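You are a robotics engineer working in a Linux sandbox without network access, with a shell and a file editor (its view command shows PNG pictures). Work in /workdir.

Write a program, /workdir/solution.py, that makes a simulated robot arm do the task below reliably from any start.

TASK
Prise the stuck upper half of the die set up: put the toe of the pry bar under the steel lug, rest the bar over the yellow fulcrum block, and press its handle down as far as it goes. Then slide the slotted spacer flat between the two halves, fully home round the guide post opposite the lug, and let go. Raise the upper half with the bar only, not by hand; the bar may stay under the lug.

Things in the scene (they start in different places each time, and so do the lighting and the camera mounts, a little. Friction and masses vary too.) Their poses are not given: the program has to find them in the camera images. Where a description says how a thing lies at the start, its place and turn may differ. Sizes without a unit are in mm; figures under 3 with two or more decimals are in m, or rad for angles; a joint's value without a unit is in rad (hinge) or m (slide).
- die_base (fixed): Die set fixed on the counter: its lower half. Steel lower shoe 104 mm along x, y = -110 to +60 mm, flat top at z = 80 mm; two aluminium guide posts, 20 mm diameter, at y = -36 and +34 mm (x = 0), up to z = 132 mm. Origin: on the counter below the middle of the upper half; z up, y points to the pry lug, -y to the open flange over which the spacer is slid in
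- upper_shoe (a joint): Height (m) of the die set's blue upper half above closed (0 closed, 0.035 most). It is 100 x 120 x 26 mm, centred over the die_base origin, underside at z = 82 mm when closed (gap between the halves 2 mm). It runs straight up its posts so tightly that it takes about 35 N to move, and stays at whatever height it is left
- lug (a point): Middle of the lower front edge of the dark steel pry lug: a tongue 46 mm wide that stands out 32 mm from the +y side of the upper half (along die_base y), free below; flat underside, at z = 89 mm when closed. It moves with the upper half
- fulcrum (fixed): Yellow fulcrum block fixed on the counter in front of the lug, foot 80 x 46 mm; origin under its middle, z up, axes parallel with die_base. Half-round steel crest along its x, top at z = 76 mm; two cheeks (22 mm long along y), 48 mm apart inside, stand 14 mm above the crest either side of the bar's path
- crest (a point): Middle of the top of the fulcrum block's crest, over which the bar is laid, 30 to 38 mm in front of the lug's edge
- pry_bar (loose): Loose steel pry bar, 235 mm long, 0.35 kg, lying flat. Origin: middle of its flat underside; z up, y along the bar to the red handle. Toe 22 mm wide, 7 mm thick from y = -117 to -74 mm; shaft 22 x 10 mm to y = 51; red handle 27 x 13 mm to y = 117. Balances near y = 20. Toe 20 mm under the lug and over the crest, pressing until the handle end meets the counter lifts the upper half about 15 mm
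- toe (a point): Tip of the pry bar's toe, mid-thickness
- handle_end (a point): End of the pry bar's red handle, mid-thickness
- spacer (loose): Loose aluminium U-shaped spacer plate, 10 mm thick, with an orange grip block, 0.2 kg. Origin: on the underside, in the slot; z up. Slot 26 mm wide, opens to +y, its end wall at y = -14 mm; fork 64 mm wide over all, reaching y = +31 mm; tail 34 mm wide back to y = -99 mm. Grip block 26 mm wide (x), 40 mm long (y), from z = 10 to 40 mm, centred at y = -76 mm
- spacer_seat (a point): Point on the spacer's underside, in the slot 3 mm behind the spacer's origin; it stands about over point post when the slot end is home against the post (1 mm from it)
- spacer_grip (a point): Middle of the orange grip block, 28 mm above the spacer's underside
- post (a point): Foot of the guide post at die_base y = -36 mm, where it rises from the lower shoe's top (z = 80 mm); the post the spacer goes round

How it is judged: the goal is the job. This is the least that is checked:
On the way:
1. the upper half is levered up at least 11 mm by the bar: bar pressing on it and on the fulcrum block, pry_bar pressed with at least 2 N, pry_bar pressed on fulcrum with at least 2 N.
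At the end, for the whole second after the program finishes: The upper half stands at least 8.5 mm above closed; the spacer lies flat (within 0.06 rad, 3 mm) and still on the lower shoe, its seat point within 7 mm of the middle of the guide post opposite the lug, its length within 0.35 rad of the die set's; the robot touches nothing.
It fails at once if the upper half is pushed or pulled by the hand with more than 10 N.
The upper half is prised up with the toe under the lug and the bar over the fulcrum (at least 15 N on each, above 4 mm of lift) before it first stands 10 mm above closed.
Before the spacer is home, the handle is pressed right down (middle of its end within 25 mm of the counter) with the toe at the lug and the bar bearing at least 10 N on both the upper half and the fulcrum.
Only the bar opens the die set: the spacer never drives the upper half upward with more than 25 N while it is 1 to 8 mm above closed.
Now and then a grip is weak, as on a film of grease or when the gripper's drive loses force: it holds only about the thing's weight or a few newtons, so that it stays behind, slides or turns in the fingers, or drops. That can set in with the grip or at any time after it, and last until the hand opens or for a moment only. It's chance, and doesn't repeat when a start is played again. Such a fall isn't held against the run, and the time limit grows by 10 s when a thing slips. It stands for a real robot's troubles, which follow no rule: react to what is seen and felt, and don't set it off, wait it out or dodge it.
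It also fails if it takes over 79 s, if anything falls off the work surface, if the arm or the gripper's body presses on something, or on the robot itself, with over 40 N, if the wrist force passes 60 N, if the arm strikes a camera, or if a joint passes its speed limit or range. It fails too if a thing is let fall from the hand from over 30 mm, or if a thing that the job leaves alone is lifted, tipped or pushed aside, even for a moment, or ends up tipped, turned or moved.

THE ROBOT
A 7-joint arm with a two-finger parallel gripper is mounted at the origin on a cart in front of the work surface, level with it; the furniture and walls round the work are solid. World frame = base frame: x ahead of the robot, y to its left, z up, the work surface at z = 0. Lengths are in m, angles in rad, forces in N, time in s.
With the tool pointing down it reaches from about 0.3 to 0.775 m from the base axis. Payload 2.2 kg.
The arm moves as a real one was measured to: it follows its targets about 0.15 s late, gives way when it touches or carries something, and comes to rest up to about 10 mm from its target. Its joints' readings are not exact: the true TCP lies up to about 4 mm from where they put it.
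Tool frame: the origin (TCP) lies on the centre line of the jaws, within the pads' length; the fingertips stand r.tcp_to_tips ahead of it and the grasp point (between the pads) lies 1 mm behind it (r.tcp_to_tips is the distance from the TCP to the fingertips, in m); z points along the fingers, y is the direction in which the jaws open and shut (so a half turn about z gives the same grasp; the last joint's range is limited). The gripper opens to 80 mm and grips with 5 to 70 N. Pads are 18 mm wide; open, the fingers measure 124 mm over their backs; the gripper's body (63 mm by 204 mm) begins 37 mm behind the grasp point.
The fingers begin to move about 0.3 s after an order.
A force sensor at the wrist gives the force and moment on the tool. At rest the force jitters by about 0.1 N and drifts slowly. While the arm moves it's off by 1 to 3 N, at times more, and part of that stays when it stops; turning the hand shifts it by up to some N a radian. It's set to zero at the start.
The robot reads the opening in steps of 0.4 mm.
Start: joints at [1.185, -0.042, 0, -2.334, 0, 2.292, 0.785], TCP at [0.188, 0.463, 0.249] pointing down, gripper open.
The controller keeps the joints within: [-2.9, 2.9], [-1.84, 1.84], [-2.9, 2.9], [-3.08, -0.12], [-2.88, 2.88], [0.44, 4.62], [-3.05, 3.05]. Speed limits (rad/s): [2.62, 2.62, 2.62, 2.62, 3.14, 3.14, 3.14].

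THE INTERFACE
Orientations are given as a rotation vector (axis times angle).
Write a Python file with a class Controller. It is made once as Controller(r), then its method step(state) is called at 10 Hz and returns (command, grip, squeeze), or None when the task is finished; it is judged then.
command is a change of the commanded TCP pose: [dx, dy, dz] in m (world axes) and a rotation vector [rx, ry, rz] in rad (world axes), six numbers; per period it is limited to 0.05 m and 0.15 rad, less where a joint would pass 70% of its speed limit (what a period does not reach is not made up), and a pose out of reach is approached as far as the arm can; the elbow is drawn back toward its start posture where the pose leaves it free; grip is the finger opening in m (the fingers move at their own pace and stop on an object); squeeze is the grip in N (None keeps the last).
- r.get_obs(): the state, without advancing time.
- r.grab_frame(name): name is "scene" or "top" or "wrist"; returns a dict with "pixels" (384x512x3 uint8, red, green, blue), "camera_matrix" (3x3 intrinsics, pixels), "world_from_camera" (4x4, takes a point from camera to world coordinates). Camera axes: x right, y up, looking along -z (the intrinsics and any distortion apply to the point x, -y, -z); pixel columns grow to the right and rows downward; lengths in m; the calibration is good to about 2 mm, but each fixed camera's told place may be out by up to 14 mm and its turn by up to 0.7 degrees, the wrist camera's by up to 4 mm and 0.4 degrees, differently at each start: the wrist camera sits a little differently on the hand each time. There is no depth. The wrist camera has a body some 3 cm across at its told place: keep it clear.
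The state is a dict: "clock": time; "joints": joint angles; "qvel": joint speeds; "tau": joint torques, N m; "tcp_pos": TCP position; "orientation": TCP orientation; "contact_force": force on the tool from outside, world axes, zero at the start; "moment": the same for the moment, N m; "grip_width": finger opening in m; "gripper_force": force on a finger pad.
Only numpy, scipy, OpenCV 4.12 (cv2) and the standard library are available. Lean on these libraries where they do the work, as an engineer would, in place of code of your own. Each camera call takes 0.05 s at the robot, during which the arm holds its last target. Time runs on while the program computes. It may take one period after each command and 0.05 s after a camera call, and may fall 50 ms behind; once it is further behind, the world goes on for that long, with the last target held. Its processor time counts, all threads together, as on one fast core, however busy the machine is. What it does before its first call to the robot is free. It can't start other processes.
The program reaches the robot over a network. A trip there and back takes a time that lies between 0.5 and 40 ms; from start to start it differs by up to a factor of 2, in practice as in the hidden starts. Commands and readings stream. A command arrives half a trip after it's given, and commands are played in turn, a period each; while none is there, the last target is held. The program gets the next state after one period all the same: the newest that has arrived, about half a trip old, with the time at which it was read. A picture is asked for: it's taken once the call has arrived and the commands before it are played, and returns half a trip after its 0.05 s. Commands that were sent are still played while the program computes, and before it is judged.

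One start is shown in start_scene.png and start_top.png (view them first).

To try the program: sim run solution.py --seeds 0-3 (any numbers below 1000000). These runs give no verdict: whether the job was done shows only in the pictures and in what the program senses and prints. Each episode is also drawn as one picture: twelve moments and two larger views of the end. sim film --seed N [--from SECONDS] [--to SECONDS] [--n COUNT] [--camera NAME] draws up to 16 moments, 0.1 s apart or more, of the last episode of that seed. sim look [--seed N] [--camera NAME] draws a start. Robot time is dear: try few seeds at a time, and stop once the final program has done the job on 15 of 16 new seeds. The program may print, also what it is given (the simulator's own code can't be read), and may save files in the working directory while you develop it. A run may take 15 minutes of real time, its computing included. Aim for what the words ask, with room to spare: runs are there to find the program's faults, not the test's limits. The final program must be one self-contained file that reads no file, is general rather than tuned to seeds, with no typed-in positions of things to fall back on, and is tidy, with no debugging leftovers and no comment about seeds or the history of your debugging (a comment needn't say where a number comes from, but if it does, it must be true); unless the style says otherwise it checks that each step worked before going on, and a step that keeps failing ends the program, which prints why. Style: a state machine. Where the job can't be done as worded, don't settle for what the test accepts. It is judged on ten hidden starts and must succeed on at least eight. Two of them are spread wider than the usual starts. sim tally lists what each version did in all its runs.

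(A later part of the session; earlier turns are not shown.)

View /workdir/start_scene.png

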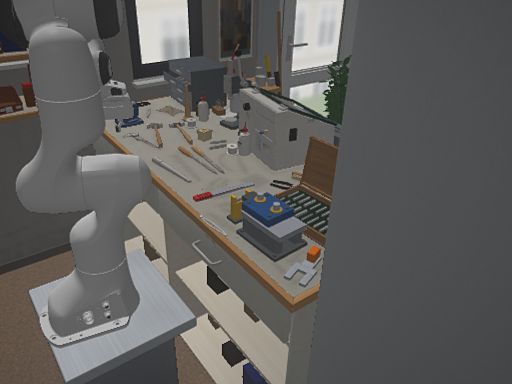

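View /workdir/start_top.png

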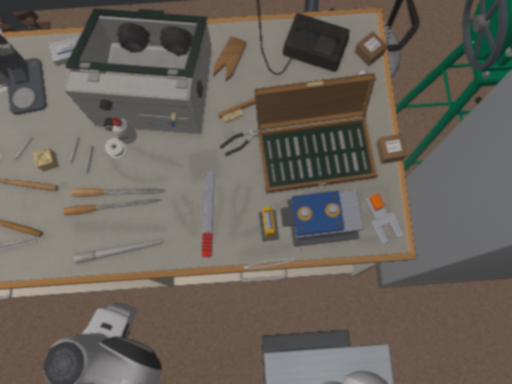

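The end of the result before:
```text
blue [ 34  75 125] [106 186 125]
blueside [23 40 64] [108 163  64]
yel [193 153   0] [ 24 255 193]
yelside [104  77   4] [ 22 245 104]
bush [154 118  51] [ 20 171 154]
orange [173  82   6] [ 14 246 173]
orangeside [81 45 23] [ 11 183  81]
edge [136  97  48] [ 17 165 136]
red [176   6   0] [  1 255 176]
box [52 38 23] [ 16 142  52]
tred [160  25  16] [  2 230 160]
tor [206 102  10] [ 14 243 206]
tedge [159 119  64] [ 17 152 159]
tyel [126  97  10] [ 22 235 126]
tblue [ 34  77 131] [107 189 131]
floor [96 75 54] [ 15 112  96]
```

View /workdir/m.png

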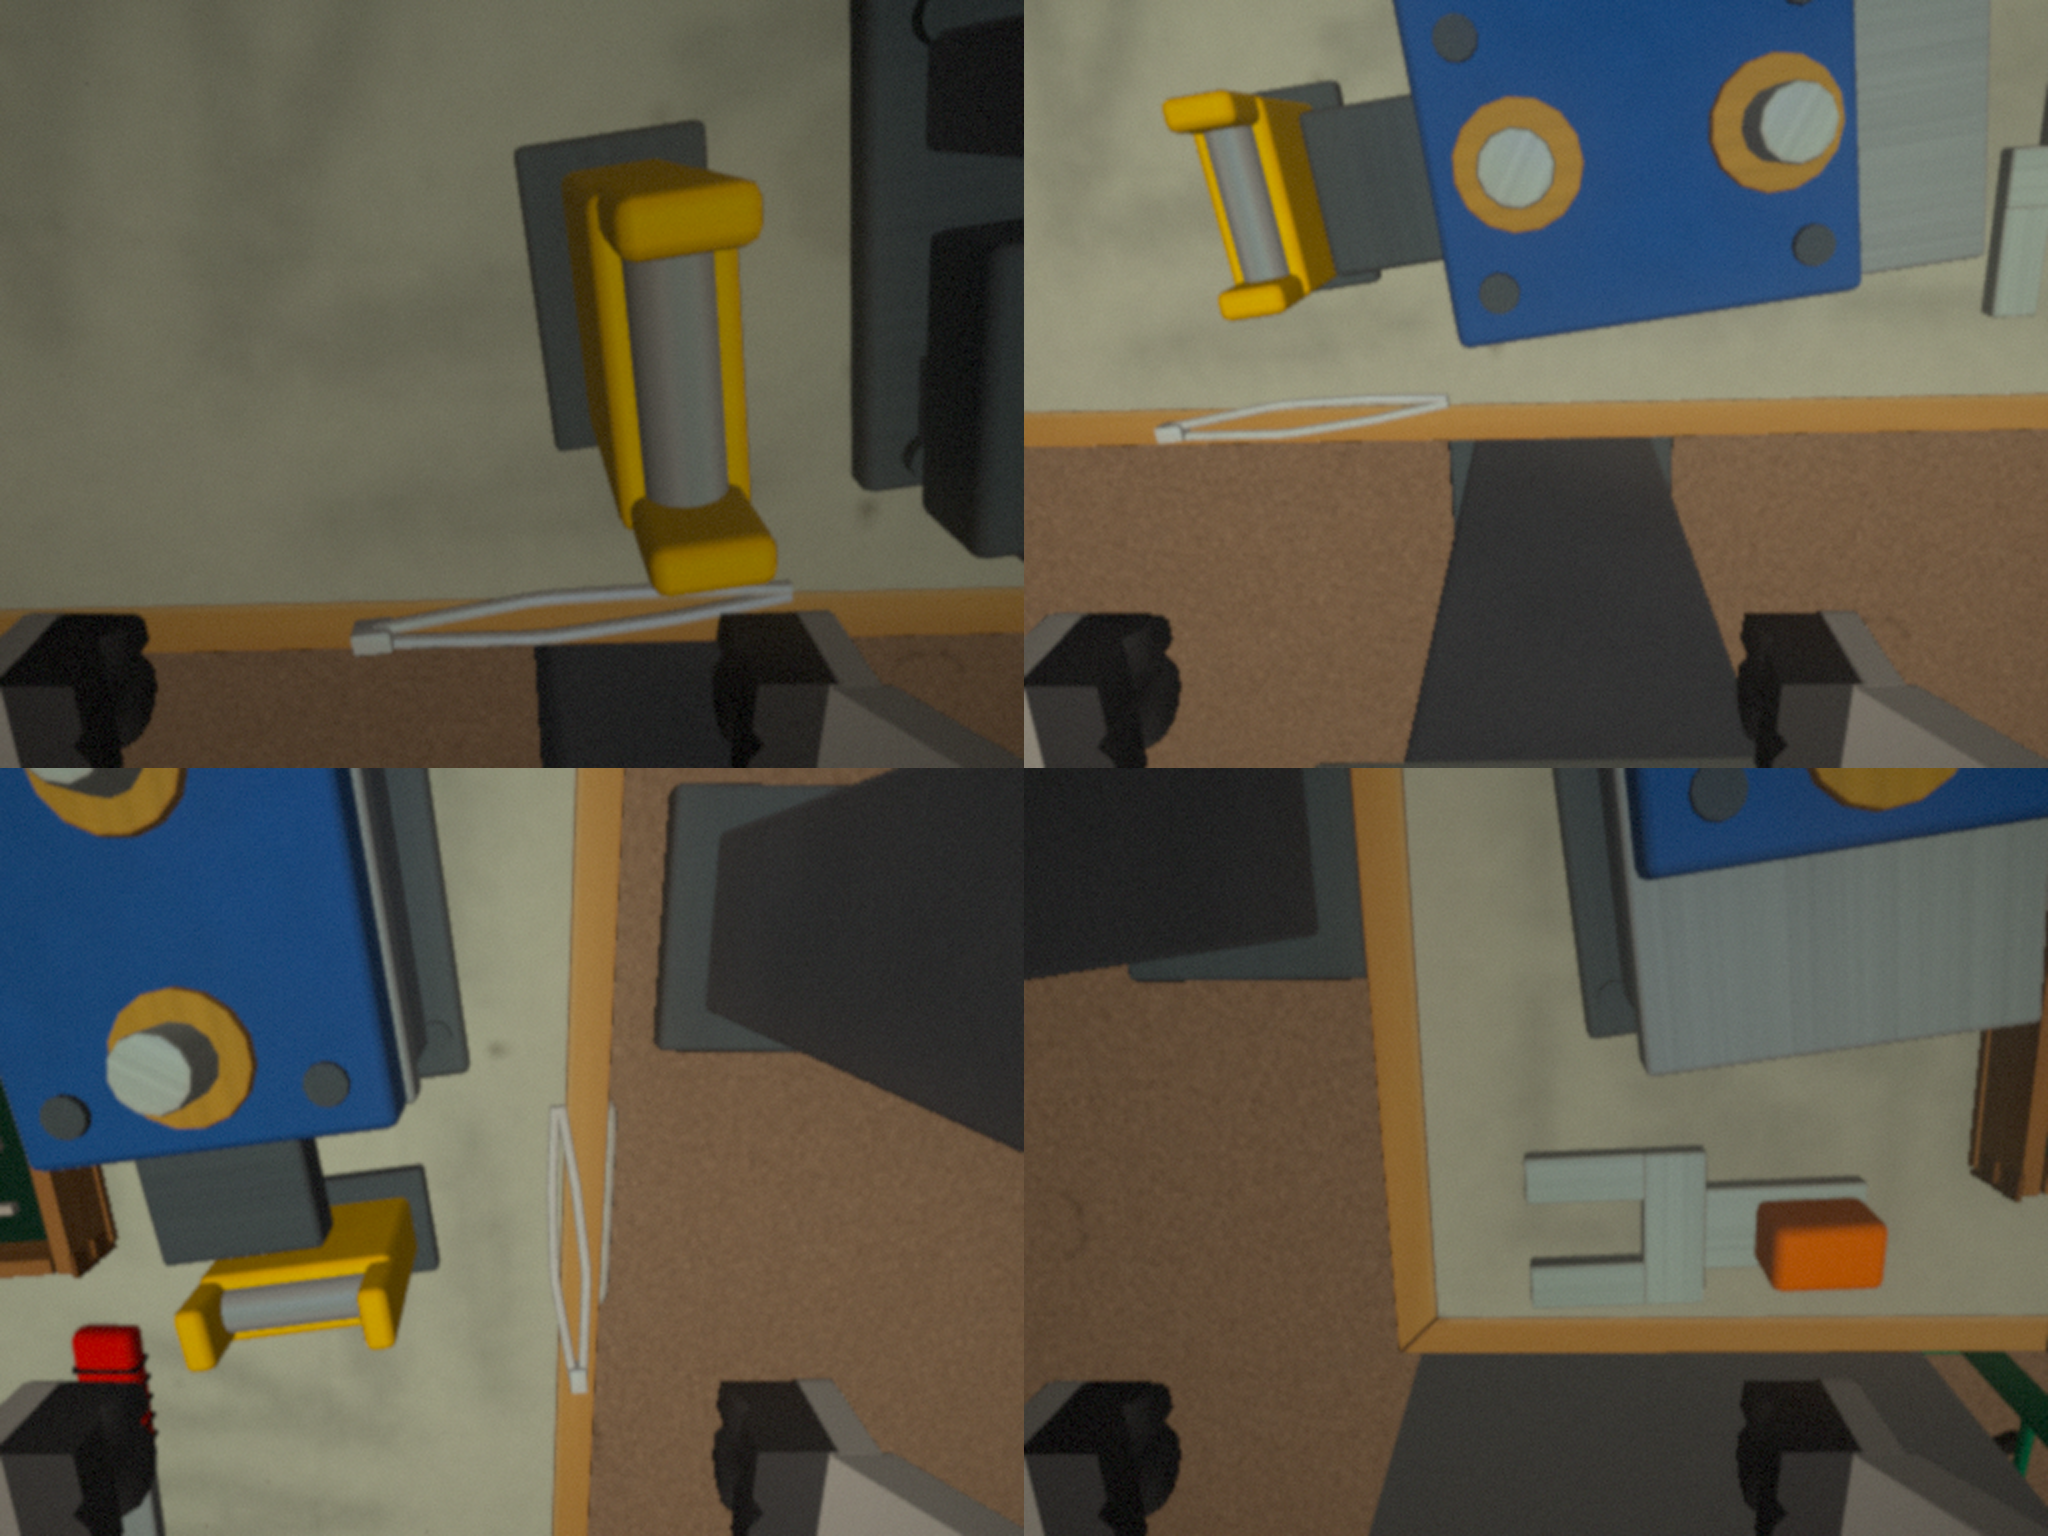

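```bash
cd /workdir; cat > part1.py <<'E'
"""Prise a die set open with a pry bar, then slide a slotted spacer round its guide post.

Parts are found by fitting box models to the edges in the camera pictures.  The job is a
state machine: each state is a generator that yields once per control period, checks its
own result and returns the state to go to next.  Units are m, rad, N and s; poses are 4x4
matrices.
"""
from collections import Counter, deque, namedtuple
from itertools import product

import cv2
import numpy as np
from scipy.optimize import least_squares
from scipy.spatial.transform import Rotation

cv2.setNumThreads(1)

MM = 1e-3
PERIOD = 0.1
UP = np.array([0.0, 0.0, 1.0])


# ---------------------------------------------------------------------------- geometry

def pose(xyz=(0, 0, 0), yaw=0.0, about_y=0.0, about_x=0.0):
    matrix = np.eye(4)
    matrix[:3, :3] = Rotation.from_euler("ZYX", [yaw, about_y, about_x]).as_matrix()
    matrix[:3, 3] = xyz
    return matrix


def shift(x=0.0, y=0.0, z=0.0):
    matrix = np.eye(4)
    matrix[:3, 3] = x, y, z
    return matrix


def rigid(xyz, rotvec):
    matrix = shift(*xyz)
    matrix[:3, :3] = Rotation.from_rotvec(rotvec).as_matrix()
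    return matrix


def apply(matrix, points):
    return np.asarray(points) @ matrix[:3, :3].T + matrix[:3, 3]


def yaw_of(matrix):
    return np.arctan2(matrix[1, 0], matrix[0, 0])


def tilt_of(matrix):
    return np.arccos(np.clip(matrix[2, 2], -1, 1))


def wrap(angle):
    return (angle + np.pi) % (2 * np.pi) - np.pi


def unit(vectors):
    return vectors / (np.linalg.norm(vectors, axis=-1, keepdims=True) + 1e-12)


inv = np.linalg.inv
POINT_DOWN = pose(about_x=np.pi)

# ------------------------------------------------------------------------------- parts

# colour: a key of COLOURS, "metal" (any edge will do) or None (it only hides other things).
Box = namedtuple("Box", "lo hi colour bevel")


def box(x, y, z, colour=None, bevel=0.0):
    """A box from its three ranges in mm."""
    lo, hi = np.array([x, y, z], float).T * MM
    return Box(lo, hi, colour, bevel * MM)


# The first box of each model is the coloured one by which the part is recognised.
UPPER_HALF = [box((-50, 50), (-60, 60), (82, 108), "blue", 2),
              box((-23, 23), (60, 92), (89, 105))]
LOWER_HALF = [box((-52, 52), (-110, 60), (0, 80)),
              box((-10, 10), (-46, -26), (80, 132)),
              box((-10, 10), (24, 44), (80, 132))]
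FULCRUM = [box((-34, 34), (-11, 11), (8, 69), "yellow", 2),
           box((-34, -24), (-11, 11), (69, 90), "yellow", 2.5),
           box((24, 34), (-11, 11), (69, 90), "yellow", 2.5),
           box((-24, 24), (-6, 6), (69, 75))]
BAR = [box((-13.5, 13.5), (51, 117), (0, 13), "red", 2),
       box((-11, 11), (-74, 51), (0, 10), "metal"),
       box((-11, 11), (-117, -74), (0, 7), "metal")]
SPACER = [box((-13, 13), (-96, -56), (10, 40), "orange", 2.5),
          box((-17, 17), (-99, -35), (0, 10), "metal"),
          box((-32, 32), (-35, -14), (0, 10), "metal"),
          box((-32, -13), (-14, 31), (0, 10), "metal"),
          box((13, 32), (-14, 31), (0, 10), "metal")]


def fingers(width):
    """Both fingers in the tool frame."""
    half = width / 2 / MM
    return [box((-11, 11), (half - 2, half + 22), (-38, 9)),
            box((-11, 11), (-half - 22, -half + 2), (-38, 9))]


def distance_to(boxes, points):
    """Distance of each point from the nearest box."""
    gaps = [np.maximum(np.maximum(b.lo - points, points - b.hi), 0) for b in boxes]
    return np.linalg.norm(gaps, axis=2).min(axis=0)


def hidden_by(boxes, points, eye):
    """Which points have one of the boxes between them and the eye."""
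    hidden = np.zeros(len(points), bool)
    sight = eye - points + 1e-12
    for b in boxes:
        t0, t1 = (b.lo - points) / sight, (b.hi - points) / sight
        enter, leave = np.minimum(t0, t1).max(axis=1), np.maximum(t0, t1).min(axis=1)
        hidden |= (enter < leave) & (leave > 0.005) & (enter < 1)
    return hidden


def visible_edges(model, eye, spacing=3 * MM):
    """Points on the edges seen from eye, with tangent, outward normal and 'is metal'."""
    rows = []
    for b in model:
        if b.colour is None:
            continue
        metal = b.colour == "metal"
        others = [o for o in model if o is not b]
        found = []
        for along, s1, s2 in product(range(3), (-1, 1), (-1, 1)):
            across = [(along + 1) % 3, (along + 2) % 3]
            signs = np.array([s1, s2])
            corner = np.where(signs > 0, b.hi[across], b.lo[across])
            facing = signs * (eye[across] - corner) > 0
            if not facing.any() or (facing.all() and not metal) or (metal and along == 2):
                continue
            normal = unit(signs * (1.0 if facing.all() else np.abs(eye[across] - corner)[::-1]))
            steps = np.arange(b.lo[along] + b.bevel + MM, b.hi[along] - b.bevel - MM, spacing)
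            row = np.zeros((len(steps), 10))
            row[:, along] = steps
            row[:, across] = corner + b.bevel * (normal - signs)
            row[:, 3 + along] = 1
            row[:, 6 + np.array(across)] = normal
            row[:, 9] = metal
            found.append(row)
        found = np.vstack(found)
        keep = ~hidden_by(others, found[:, :3], eye)
        if metal:
            keep &= distance_to(others, found[:, :3]) > 0.2 * MM
        rows.append(found[keep])
    rows = np.vstack(rows)
    return rows[:, :3], rows[:, 3:6], rows[:, 6:9], rows[:, 9] > 0


# -------------------------------------------------------------------------- perception

# OpenCV hue range, least saturation, and the RGB mix that is high on that colour.
COLOURS = {"blue": ((98, 122), 120, (-1, 0, 1)),
           "yellow": ((19, 31), 200, (0, 1, -1)),
           "red": ((-8, 6), 150, (1, -1, 0)),
           "orange": ((8, 18), 205, (1, 0, -1))}

# How far a fit may stray from its guess: x, y, z and turns about x, y, z of the part.
LYING_FLAT = np.array([0.02, 0.02, 0.004, 0.003, 0.003, 0.3])
STANDING = np.array([0.02, 0.02, 0.02, 0.003, 0.003, 0.3])
ANY_POSE = np.array([0.02, 0.02, 0.03, 0.1, 0.1, 0.3])

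Fit = namedtuple("Fit", "pose support")


class View:
    """One picture.  blockers are (pose, boxes) pairs that may hide the part looked for."""

    def __init__(self, frame, blockers=()):
        self.rgb = cv2.GaussianBlur(frame["pixels"].astype(np.float32), (0, 0), 0.7)
        self.hsv = cv2.cvtColor(np.ascontiguousarray(frame["pixels"]), cv2.COLOR_RGB2HSV)
        self.matrix = frame["camera_matrix"]
        self.camera = frame["world_from_camera"] @ POINT_DOWN
        self.eye = self.camera[:3, 3]
        self.blockers = list(blockers)

    def project(self, points):
        pixels = (points - self.eye) @ self.camera[:3, :3] @ self.matrix.T
        return pixels[:, :2] / np.maximum(pixels[:, 2:], 1e-3)

    def blobs(self, colour, height):
        """(centre, area) of each patch of the colour, taken to lie at the given height."""
        (first, last), saturation, _ = COLOURS[colour]
        hue = (self.hsv[..., 0].astype(int) - first) % 180
        mask = (hue <= last - first) & (self.hsv[..., 1] >= saturation) & (self.hsv[..., 2] > 40)
        mask = cv2.morphologyEx(mask.astype(np.uint8), cv2.MORPH_CLOSE, np.ones((5, 5), np.uint8))
        found = []
        for contour in cv2.findContours(mask, cv2.RETR_EXTERNAL, cv2.CHAIN_APPROX_SIMPLE)[0]:
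            if cv2.contourArea(contour) < 20:
                continue
            hull = cv2.convexHull(contour)[:, 0]
            rays = np.c_[hull, np.ones(len(hull))] @ inv(self.matrix).T @ self.camera[:3, :3].T
            flat = self.eye + rays * ((height - self.eye[2]) / rays[:, 2:])
            m = cv2.moments((flat[:, :2] / MM).astype(np.float32))
            centre = np.array([m["m10"] / m["m00"] * MM, m["m01"] / m["m00"] * MM, height])
            found.append((centre, m["m00"] * MM ** 2))
        return found

    def match(self, model, at, reach):
        """Search across each model edge, reach pixels either way, for the picture's edge.

        Returns model points, pixel normals, matched pixels, offsets and which were found.
        """
        points, tangents, normals, metal = visible_edges(model, apply(inv(at), self.eye))
        world = apply(at, points)
        pixels = self.project(world)
        keep = np.all((pixels > 3) & (pixels < np.array(self.rgb.shape[1::-1]) - 4), axis=1)
        for where, boxes in self.blockers:
            local = inv(where)
            keep &= ~hidden_by(boxes, apply(local, world), apply(local, self.eye))
        if keep.sum() < 12:
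            return None
        points, pixels, metal = points[keep], pixels[keep], metal[keep]
        along = unit(self.project(apply(at, points + MM * tangents[keep])) - pixels)
        across = np.c_[-along[:, 1], along[:, 0]]
        outward = self.project(apply(at, points + MM * normals[keep])) - pixels
        across *= np.where(np.sum(across * outward, axis=1) < 0, -1, 1)[:, None]

        steps = np.arange(-reach - 1, reach + 1.01, 0.5)
        grid = (pixels[:, None] + steps[:, None] * across[:, None]).astype(np.float32)
        profile = cv2.remap(self.rgb, grid, None, cv2.INTER_LINEAR, borderMode=cv2.BORDER_REPLICATE)
        tint = profile @ np.float32(COLOURS[model[0].colour][2]) / (profile.sum(axis=2) + 20)
        tint_drop = (tint[:, :-4] - tint[:, 4:]) / 0.07
        contrast = np.linalg.norm(profile[:, :-4] - profile[:, 4:], axis=2) / 7
        strength = np.where(metal[:, None], contrast, tint_drop)
        steps = steps[2:-2]
        peak = np.zeros_like(strength, bool)
        peak[:, 1:-1] = (strength[:, 1:-1] >= strength[:, :-2]) & (strength[:, 1:-1] > strength[:, 2:])
        merit = np.sqrt(np.maximum(strength, 0)) * (peak & (strength > 1)) / (1 + (steps / reach) ** 2)
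        best = np.clip(merit.argmax(axis=1), 1, len(steps) - 2)
        before, top, after = (strength[np.arange(len(best)), best + k] for k in (-1, 0, 1))
        refine = (after - before) / np.maximum(2 * top - before - after, 1e-6) / 4
        offsets = steps[best] + np.clip(refine, -0.25, 0.25)
        return points, across, pixels + offsets[:, None] * across, offsets, merit.max(axis=1) > 0

    def support(self, model, at, tolerance=1.5):
        """Share of the model's visible edges that the picture confirms."""
        matched = self.match(model, at, tolerance + 1.5)
        if matched is None:
            return 0.0
        *_, offsets, found = matched
        return np.mean(found & (np.abs(offsets) <= tolerance))

    def fit(self, model, guess, freedom, reaches=(12, 7, 4, 3)):
        """Pull the model from the guess onto the picture's edges."""
        pivot = shift(*(model[0].lo + model[0].hi) / 2)
        start, back = guess @ pivot, inv(pivot)

        def placed(x):
            return start @ rigid(*np.split(x * freedom, 2)) @ back

        x = np.zeros(6)
        for reach in reaches:
            matched = self.match(model, placed(x), reach)
            if matched is None or matched[-1].sum() < 12:
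                return Fit(guess, 0.0)
            points, across, targets = (a[matched[-1]] for a in matched[:3])

            def residuals(x):
                errors = np.sum((self.project(apply(placed(x), points)) - targets) * across, axis=1)
                scale = reach / 4
                robust = np.sign(errors) * scale * np.sqrt(np.log1p((errors / scale) ** 2))
                return np.r_[robust, x]

            x = least_squares(residuals, x, method="lm", max_nfev=42, xtol=1e-3, ftol=1e-3).x
        return Fit(placed(x), self.support(model, placed(x)))

    def find(self, model, freedom, stances=(np.eye(4),)):
        """Find a part from its coloured box alone, trying each stance at every yaw."""
        key = model[0]
        middle = (key.lo + key.hi) / 2
        area = np.prod((key.hi - key.lo)[:2])
        guesses = []
        for stance in stances:
            anchor = apply(stance, middle)
            for centre, size in self.blobs(key.colour, anchor[2]):
                if 0.4 < size / area < 2.5:
                    guesses += [pose(centre, yaw) @ shift(*-anchor) @ stance
                                for yaw in np.linspace(-np.pi, np.pi, 40, endpoint=False)]
        if not guesses:
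            return Fit(None, 0.0)
        scale = self.matrix[0, 0] / self.eye[2] * 4 * MM
        guesses.sort(key=lambda g: -self.support(model, g, max(1.5, scale)))
        reaches = [max(3, round(k * scale)) for k in (2, 1.2, 0.7, 0.4)]
        return max((self.fit(model, g, freedom, reaches) for g in guesses[:4]), key=lambda f: f.support)
E
cat > t1.py <<'E'
from part1 import *
import pickle,time,sys
np.set_printoptions(precision=1,suppress=True,linewidth=200)
def draw(im,v,model,at,z=1):
    m=v.match(model,at,3)
    if m is None: return
    for p,o,f in zip(v.project(apply(at,m[0])),m[3],m[4]): cv2.circle(im,tuple(np.round((p+.5)*z-.5).astype(int)),1 if z>1 else 0,(0,255,0) if f and abs(o)<1.5 else (255,0,255),-1)
def desc(f): return 'None' if f.pose is None else '%s ypr %s sup %.2f'%(f.pose[:3,3]*1e3,Rotation.from_matrix(f.pose[:3,:3]).as_euler('ZYX')*1e3,f.support)
if __name__=='__main__':
  F,L=pickle.load(open('d/p1.pkl','rb'))
  ims=[]
  for i in (0,2,4,5,6,7,8,3):
    f=F[i]; v=View(f); im=cv2.resize(f['pixels'][:,:,::-1],None,fx=2,fy=2)
    for n,m in (('die',UPPER_HALF),('ful',FULCRUM),('bar',BAR),('sp',SPACER)):
        t=time.process_time(); r=v.find(m,STANDING if i else LYING_FLAT); print(i,n,desc(r),'%.2f'%(time.process_time()-t))
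        if r.pose is not None: draw(im,v,m,r.pose,2)
    ims.append(im)
  cv2.imwrite('m.png',np.vstack([np.hstack(ims[i:i+2]) for i in (0,2,4,6)]))
E
python3 t1.py
```

View /workdir/m.png

```text
0 die [482.7   9.2 -12.2] ypr [-3008.6     0.2     0.2] sup 0.90 0.11
0 ful [461.6 135.9   0.6] ypr [112.7  -0.6   1.8] sup 0.84 0.14
0 bar [564.  300.7  -0.9] ypr [3117.1    0.4    0.1] sup 0.86 0.16
0 sp [ 440.  -183.1   -1.7] ypr [1675.1    0.3   -0. ] sup 0.77 0.23
2 die None 0.00
2 ful [471.8 118.3  -4.3] ypr [57.5  1.4  1. ] sup 0.65 0.15
2 bar None 0.00
2 sp None 0.00
4 die [490.   -3.4  -0.1] ypr [-3002.1     0.      0. ] sup 1.00 0.09
4 ful [471.9 124.4  10.2] ypr [137.8  -0.3  -0.2] sup 0.63 0.14
4 bar None 0.00
4 sp None 0.00
5 die [493.2  14.6  -0. ] ypr [139.3   0.   -0.1] sup 0.51 0.10
5 ful None 0.00
5 bar [599.6 297.1 -40.9] ypr [-3081.1     0.1     0. ] sup 0.47 0.14
5 sp [635.6 164.5 -10.2] ypr [-816.3   -0.2    0.1] sup 0.24 0.23
6 die [489.9 -25.   -0.5] ypr [-3000.7    -0.     -0.1] sup 0.57 0.09
6 ful None 0.00
6 bar None 0.00
6 sp [ 447.1 -201.4    3.2] ypr [1608.7    1.9   -0.2] sup 0.73 0.25
7 die None 0.00
7 ful None 0.00
7 bar None 0.00
7 sp [ 446.9 -204.    -2.9] ypr [1608.5    2.2    0.6] sup 0.82 0.22
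8 die [467.6 -27.5   1.4] ypr [1577.4   -0.     0. ] sup 0.40 0.09
8 ful None 0.00
8 bar None 0.00
8 sp None 0.00
3 die None 0.00
3 ful None 0.00
3 bar None 0.00
3 sp None 0.00
```

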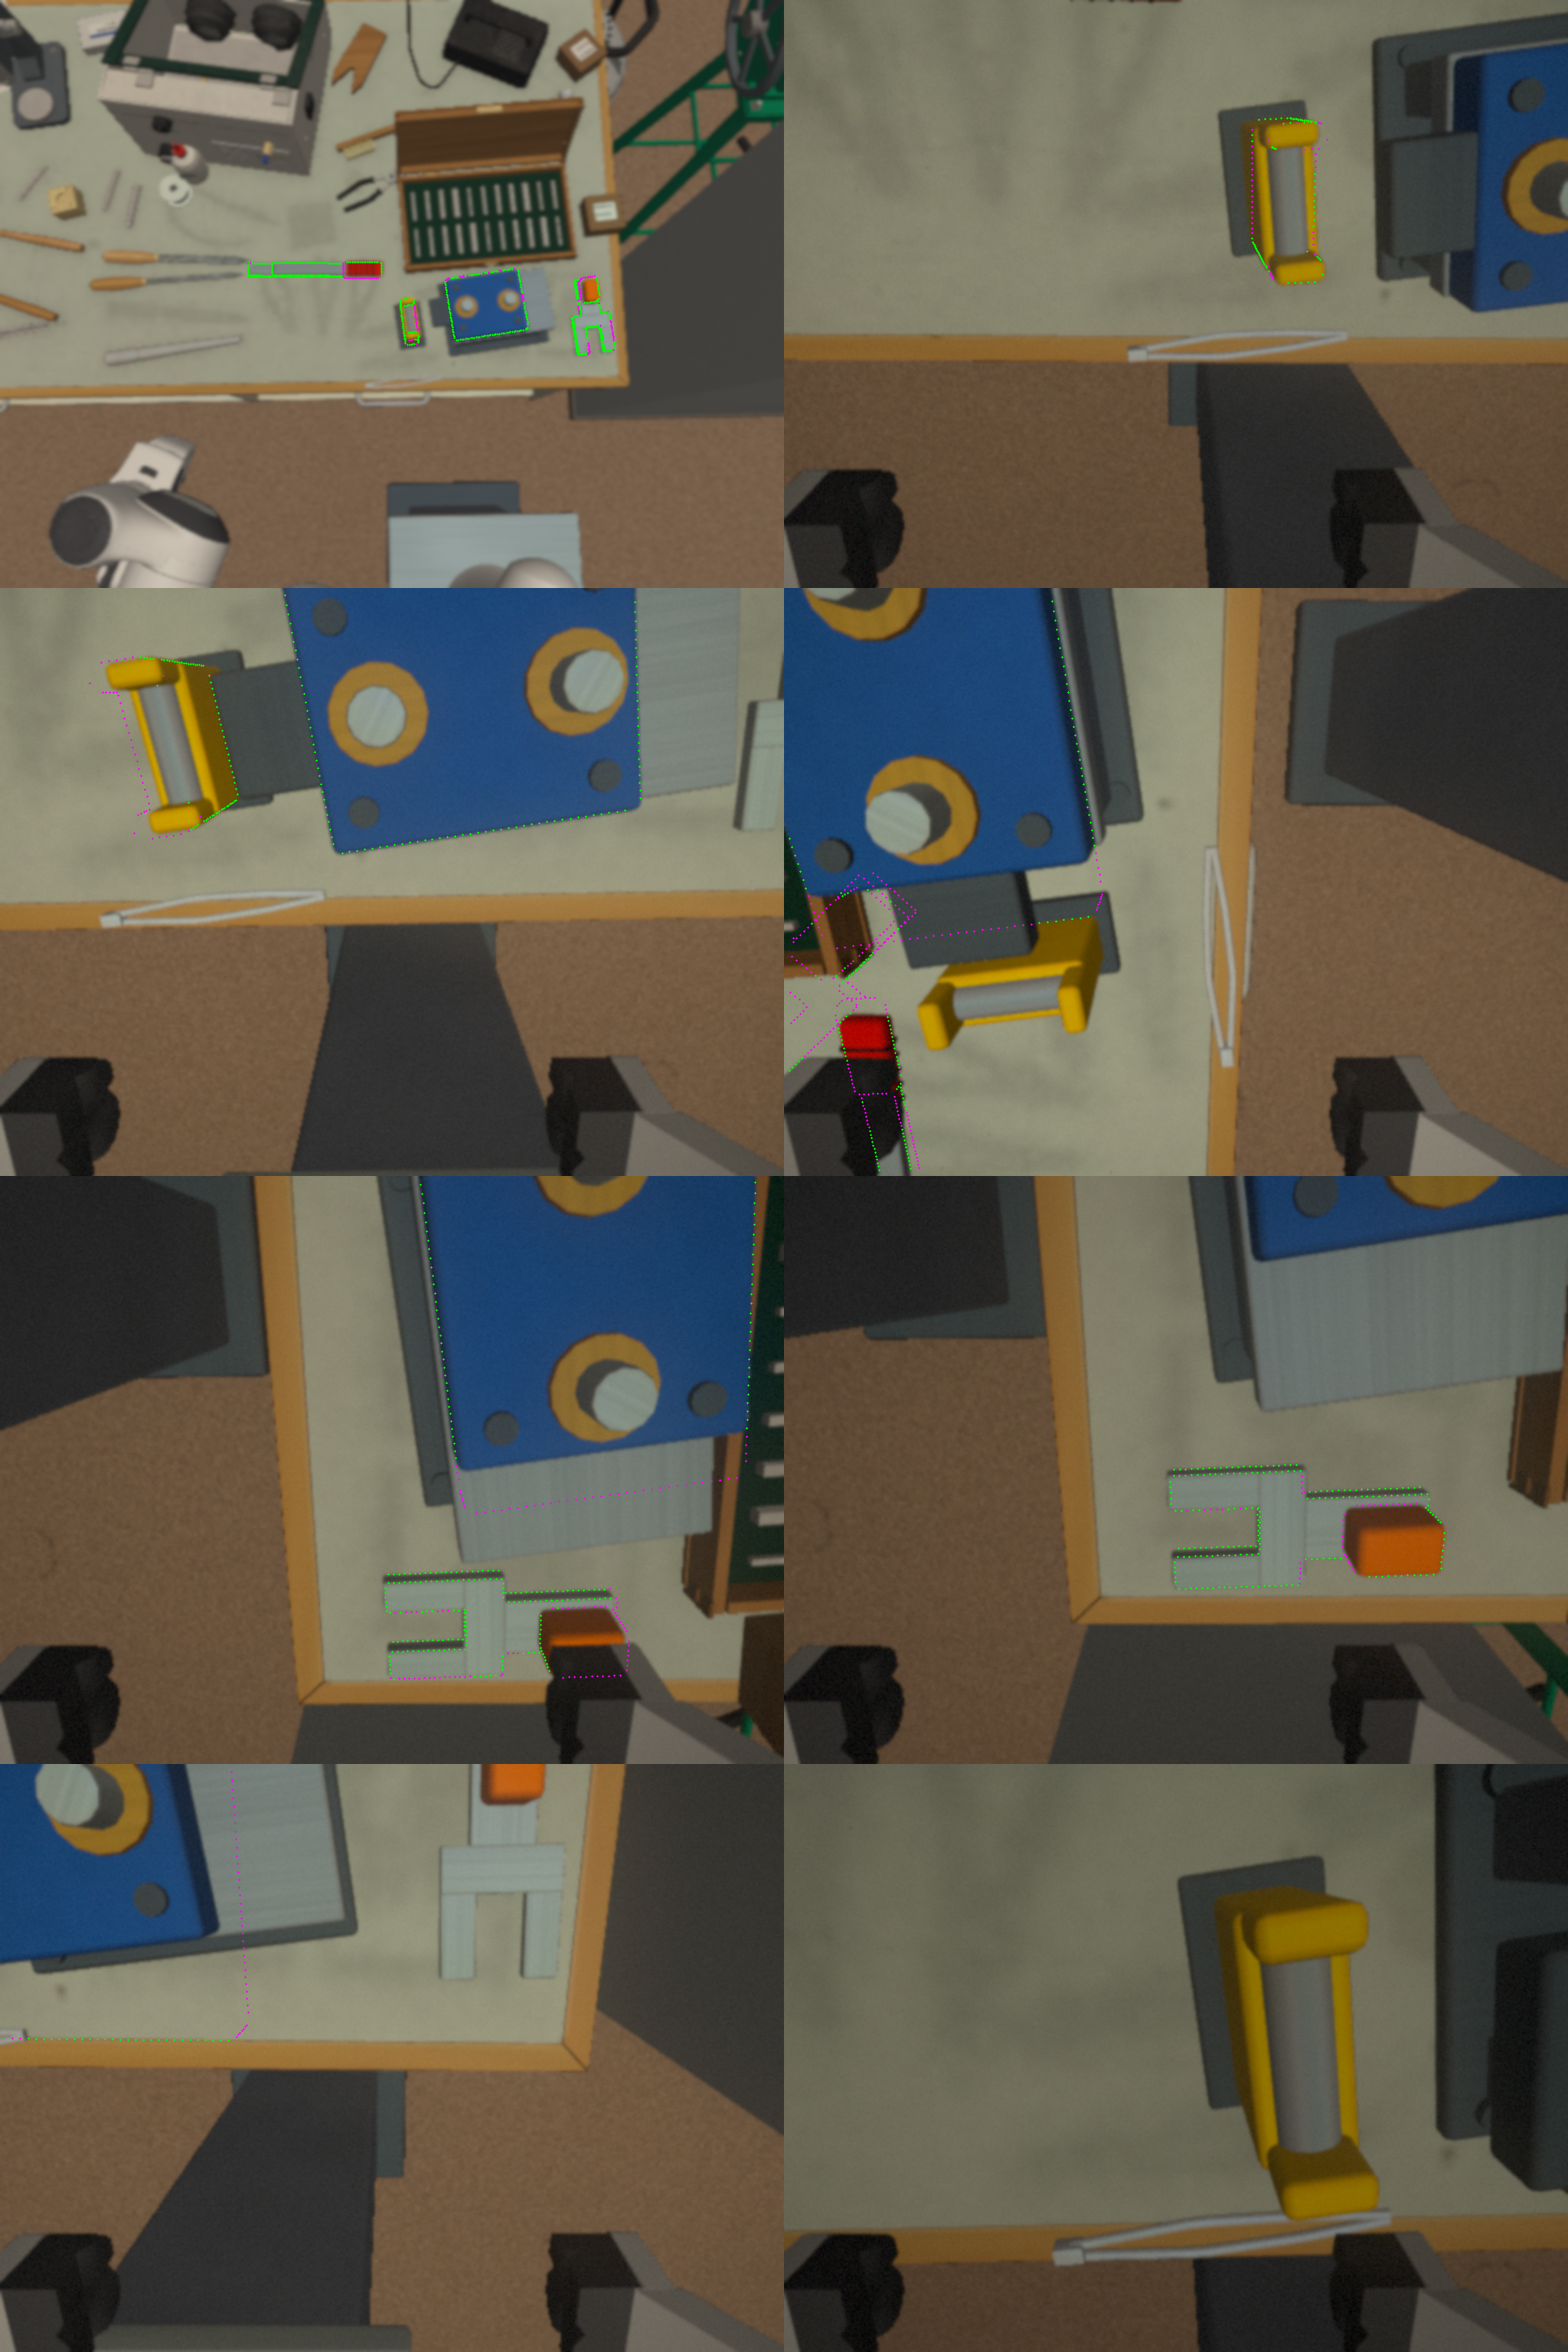

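```bash
cd /workdir; cat > t2.py <<'E'
from t1 import *
F,L=pickle.load(open('d/p1.pkl','rb'))
TOP=np.array([0.02,0.02,0.0005,0.001,0.001,0.3])
def grid(b): return np.stack(np.meshgrid(*[np.linspace(l,h,int((h-l)/.008)+2) for l,h in zip(b.lo,b.hi)]),-1).reshape(-1,3)
H=np.vstack([grid(b) for b in [box((-32,32),(-102,102),(-105,-38)),box((30,85),(-7,24),(-100,-70))]+fingers(.056)])
ims=[];out=[]
for s in range(48):
    f=dict(F[0]); f['pixels']=cv2.imread(f'looks/top_{s}.png')[:,:,::-1].copy(); v=View(f)
    R=[v.find(m,TOP) for m in (UPPER_HALF,FULCRUM,BAR,SPACER)]
    im=cv2.resize(f['pixels'][:,:,::-1],None,fx=1,fy=1)
    for r,m in zip(R,(UPPER_HALF,FULCRUM,BAR,SPACER)):
        if r.pose is not None: draw(im,v,m,r.pose)
    ims.append(im[125:285,130:450])
    if any(r.pose is None for r in R): print(s,[r.support for r in R]); continue
    die,ful,bar,sp=[r.pose for r in R]
    if (inv(die)@ful)[1,3]<0: die=die@pose(yaw=np.pi)
    def cl(T):
        P=apply(T,H); return min(distance_to(LOWER_HALF+UPPER_HALF,apply(inv(die),P)).min(),distance_to(FULCRUM,apply(inv(ful),P)).min())*1e3
    cb=[cl(bar@shift(0,y,.009)@pose(yaw=np.pi/2,about_y=-l)@POINT_DOWN) for y,l in((.02,0),(-.005,0),(.04,0),(-.005,.35),(.04,-.35),(.1,0),(.1,-.35),(-.06,.35))]
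    cs=[cl(sp@shift(0,-.076,.028)@pose(yaw=y,about_y=-l)@POINT_DOWN) for y in (np.pi/2,0) for l in (0,.25,-.25)]
    print(s,np.round([r.support for r in R],2)*100,'ful',(inv(die)@ful)[:2,3]*1e3,'bar',np.round(cb),'sp yaw %.0f'%np.degrees(yaw_of(inv(die)@sp)),np.round(apply(inv(die)@sp,[0,-.076,0])[:2]*1e3),np.round(cs))
cv2.imwrite('m.png',np.vstack([np.hstack(ims[i:i+6]) for i in range(0,48,6)]))
E
python3 t2.py
```

View /workdir/m.png

```text
0 [80. 84. 80. 75.] ful [ -4.  127.2] bar [ 4. 22.  0. 33.  0.  0.  0. 77.] sp yaw -82 [ -58. -217.] [ 1.  3.  0. 61. 45. 71.]
1 [65. 83. 87. 74.] ful [ -3.2 127.3] bar [ 63.  83.  50. 110.  41.  20.   0. 162.] sp yaw 80 [   7. -198.] [ 0.  0.  0. 18. 43.  0.]
2 [np.float64(0.45454545454545453), 0.0, np.float64(0.8702928870292888), np.float64(0.8396946564885496)]
3 [np.float64(0.6521739130434783), 0.0, np.float64(0.7899159663865546), np.float64(0.7896678966789668)]
4 [np.float64(0.935064935064935), 0.0, np.float64(0.8441558441558441), np.float64(0.7961538461538461)]
5 [46. 89. 82. 85.] ful [-12.4 124.3] bar [112. 127.  95. 149.  62.  37.  16. 194.] sp yaw 75 [  76. -202.] [16. 26.  3. 34. 44. 20.]
6 [np.float64(0.4675324675324675), 0.0, np.float64(0.8661087866108786), np.float64(0.8549618320610687)]
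7 [np.float64(0.6818181818181818), 0.0, np.float64(0.895397489539749), np.float64(0.8549618320610687)]
8 [50. 85. 84. 86.] ful [ -5.5 122.5] bar [ 0.  0.  0.  0.  0. 13. 28. 15.] sp yaw 99 [  -4. -239.] [23. 21. 25. 45. 71. 25.]
9 [np.float64(0.644927536231884), 0.0, np.float64(0.7801724137931034), 0.0]
10 [np.float64(0.5652173913043478), 0.0, np.float64(0.7844827586206896), np.float64(0.7961538461538461)]
11 [73. 89. 82. 78.] ful [ -3.1 127.4] bar [24. 20. 27. 18. 29. 57. 70. 18.] sp yaw -152 [ -39. -184.] [0. 0. 7. 0. 0. 1.]
12 [44. 89. 74. 87.] ful [ 13.  119.5] bar [ 0.  0.  0.  0.  0. 14. 29. 27.] sp yaw 96 [  32. -211.] [ 0.  0.  0. 23. 50.  0.]
13 [np.float64(0.8701298701298701), 0.0, np.float64(0.7656903765690377), np.float64(0.7228070175438597)]
14 [np.float64(0.9025974025974026), 0.0, np.float64(0.8663793103448276), np.float64(0.8636363636363636)]
15 [np.float64(0.8246753246753247), 0.0, np.float64(0.7662337662337663), 0.0]
16 [54. 85. 81. 72.] ful [ -3.2 123.4] bar [28. 27. 29. 27. 36. 73. 86. 45.] sp yaw -134 [ -84. -236.] [30. 20. 37. 81. 65. 92.]
17 [np.float64(0.8961038961038961), 0.0, np.float64(0.9832635983263598), np.float64(0.8587786259541985)]
18 [47. 92. 78. 71.] ful [-16.1 121.8] bar [ 5.  0. 22.  0. 35. 77. 92.  0.] sp yaw 158 [  48. -192.] [14.  1. 24.  0.  6.  0.]
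19 [np.float64(0.487012987012987), 0.0, np.float64(0.8232758620689655), np.float64(0.7509578544061303)]
20 [np.float64(0.5454545454545454), 0.0, np.float64(0.5439330543933054), np.float64(0.7651515151515151)]
21 [np.float64(0.6883116883116883), 0.0, np.float64(0.8458333333333333), np.float64(0.6863468634686347)]
22 [np.float64(0.44805194805194803), 0.0, np.float64(0.8368200836820083), 0.0]
23 [62. 88. 85. 88.] ful [ -2.4 125.8] bar [ 15.   0.  34.   0.  49.  94. 109.   0.] sp yaw -31 [ -49. -275.] [ 91. 112.  73.  61.  54.  67.]
24 [np.float64(0.7012987012987013), 0.0, np.float64(0.8619246861924686), 0.0]
25 [np.float64(0.5072463768115942), 0.0, np.float64(0.8362068965517241), np.float64(0.7651515151515151)]
26 [np.float64(0.5217391304347826), 0.0, np.float64(0.8368200836820083), np.float64(0.8106060606060606)]
27 [45. 84. 79. 74.] ful [-13.1 124.1] bar [21. 21. 21. 21. 22. 56. 70. 25.] sp yaw 65 [  58. -248.] [38. 48. 27. 66. 75. 52.]
28 [79. 82. 81. 76.] ful [ -2.9 122.1] bar [ 71.  46.  91.  13. 106. 151. 166.   0.] sp yaw -152 [   1. -215.] [36. 21. 47.  0.  0.  5.]
29 [np.float64(0.5064935064935064), 0.0, np.float64(0.8577405857740585), np.float64(0.8044280442804428)]
30 [np.float64(0.487012987012987), 0.0, np.float64(0.7866108786610879), np.float64(0.7104247104247104)]
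31 [np.float64(0.5289855072463768), 0.0, np.float64(0.6359832635983264), np.float64(0.7757352941176471)]
32 [np.float64(0.5584415584415584), 0.0, np.float64(0.6902173913043478), np.float64(0.8816793893129771)]
33 [np.float64(0.6558441558441559), 0.0, np.float64(0.8451882845188284), np.float64(0.8825757575757576)]
34 [np.float64(0.7077922077922078), 0.0, np.float64(0.9163179916317992), 0.0]
35 [np.float64(0.525974025974026), 0.0, np.float64(0.8619246861924686), np.float64(0.821969696969697)]
36 [np.float64(0.577922077922078), 0.0, np.float64(0.8117154811715481), 0.0]
37 [56. 88. 86. 75.] ful [ -3.5 123.1] bar [ 0.  0.  0.  0.  0. 13. 24. 22.] sp yaw 57 [  -5. -267.] [54. 60. 46. 77. 87. 62.]
38 [np.float64(0.6818181818181818), 0.0, np.float64(0.6778242677824268), np.float64(0.8244274809160306)]
39 [np.float64(0.6818181818181818), 0.0, np.float64(0.8117154811715481), np.float64(0.841897233201581)]
40 [np.float64(0.8246753246753247), 0.0, np.float64(0.8284518828451883), np.float64(0.7896678966789668)]
41 [np.float64(0.6233766233766234), 0.0, np.float64(0.7656903765690377), 0.0]
42 [np.float64(0.5579710144927537), 0.0, np.float64(0.8658008658008658), 0.0]
43 [51. 86. 83. 83.] ful [  2.7 125.1] bar [ 92.  91.  98.  91. 104. 122. 128.  91.] sp yaw 77 [  26. -200.] [ 0.  0.  0. 19. 45.  0.]
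44 [np.float64(0.5584415584415584), 0.0, np.float64(0.8326359832635983), np.float64(0.7908745247148289)]
45 [np.float64(0.5144927536231884), 0.0, np.float64(0.8368200836820083), np.float64(0.8191881918819188)]
46 [np.float64(0.6948051948051948), 0.0, np.float64(0.8577405857740585), 0.0]
47 [82. 80. 85. 86.] ful [ -1.9 122.5] bar [ 0.  0.  0.  4.  0.  0.  2. 55.] sp yaw 126 [  34. -203.] [ 0.  0.  0. 21. 43.  0.]
```

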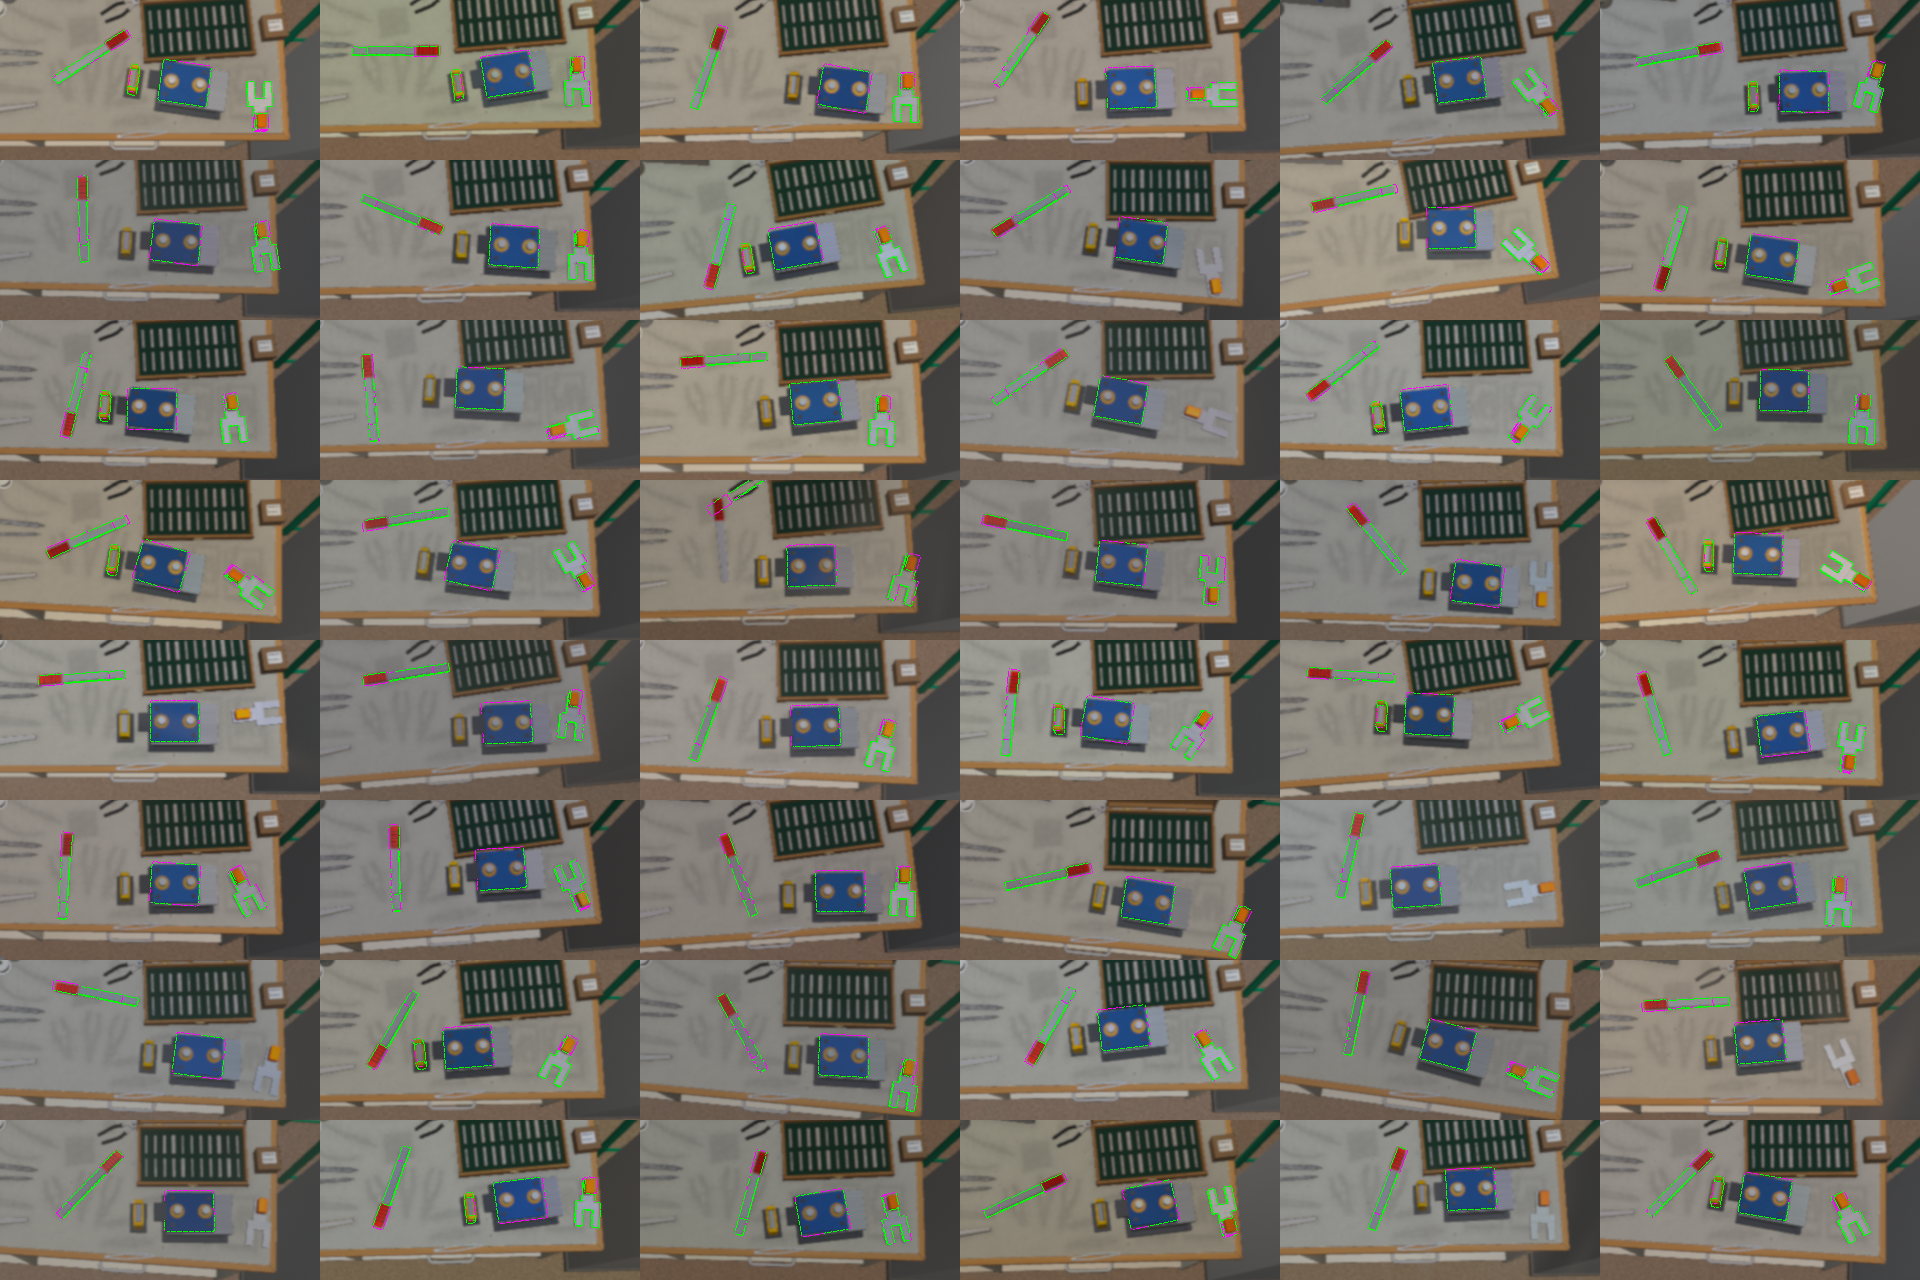

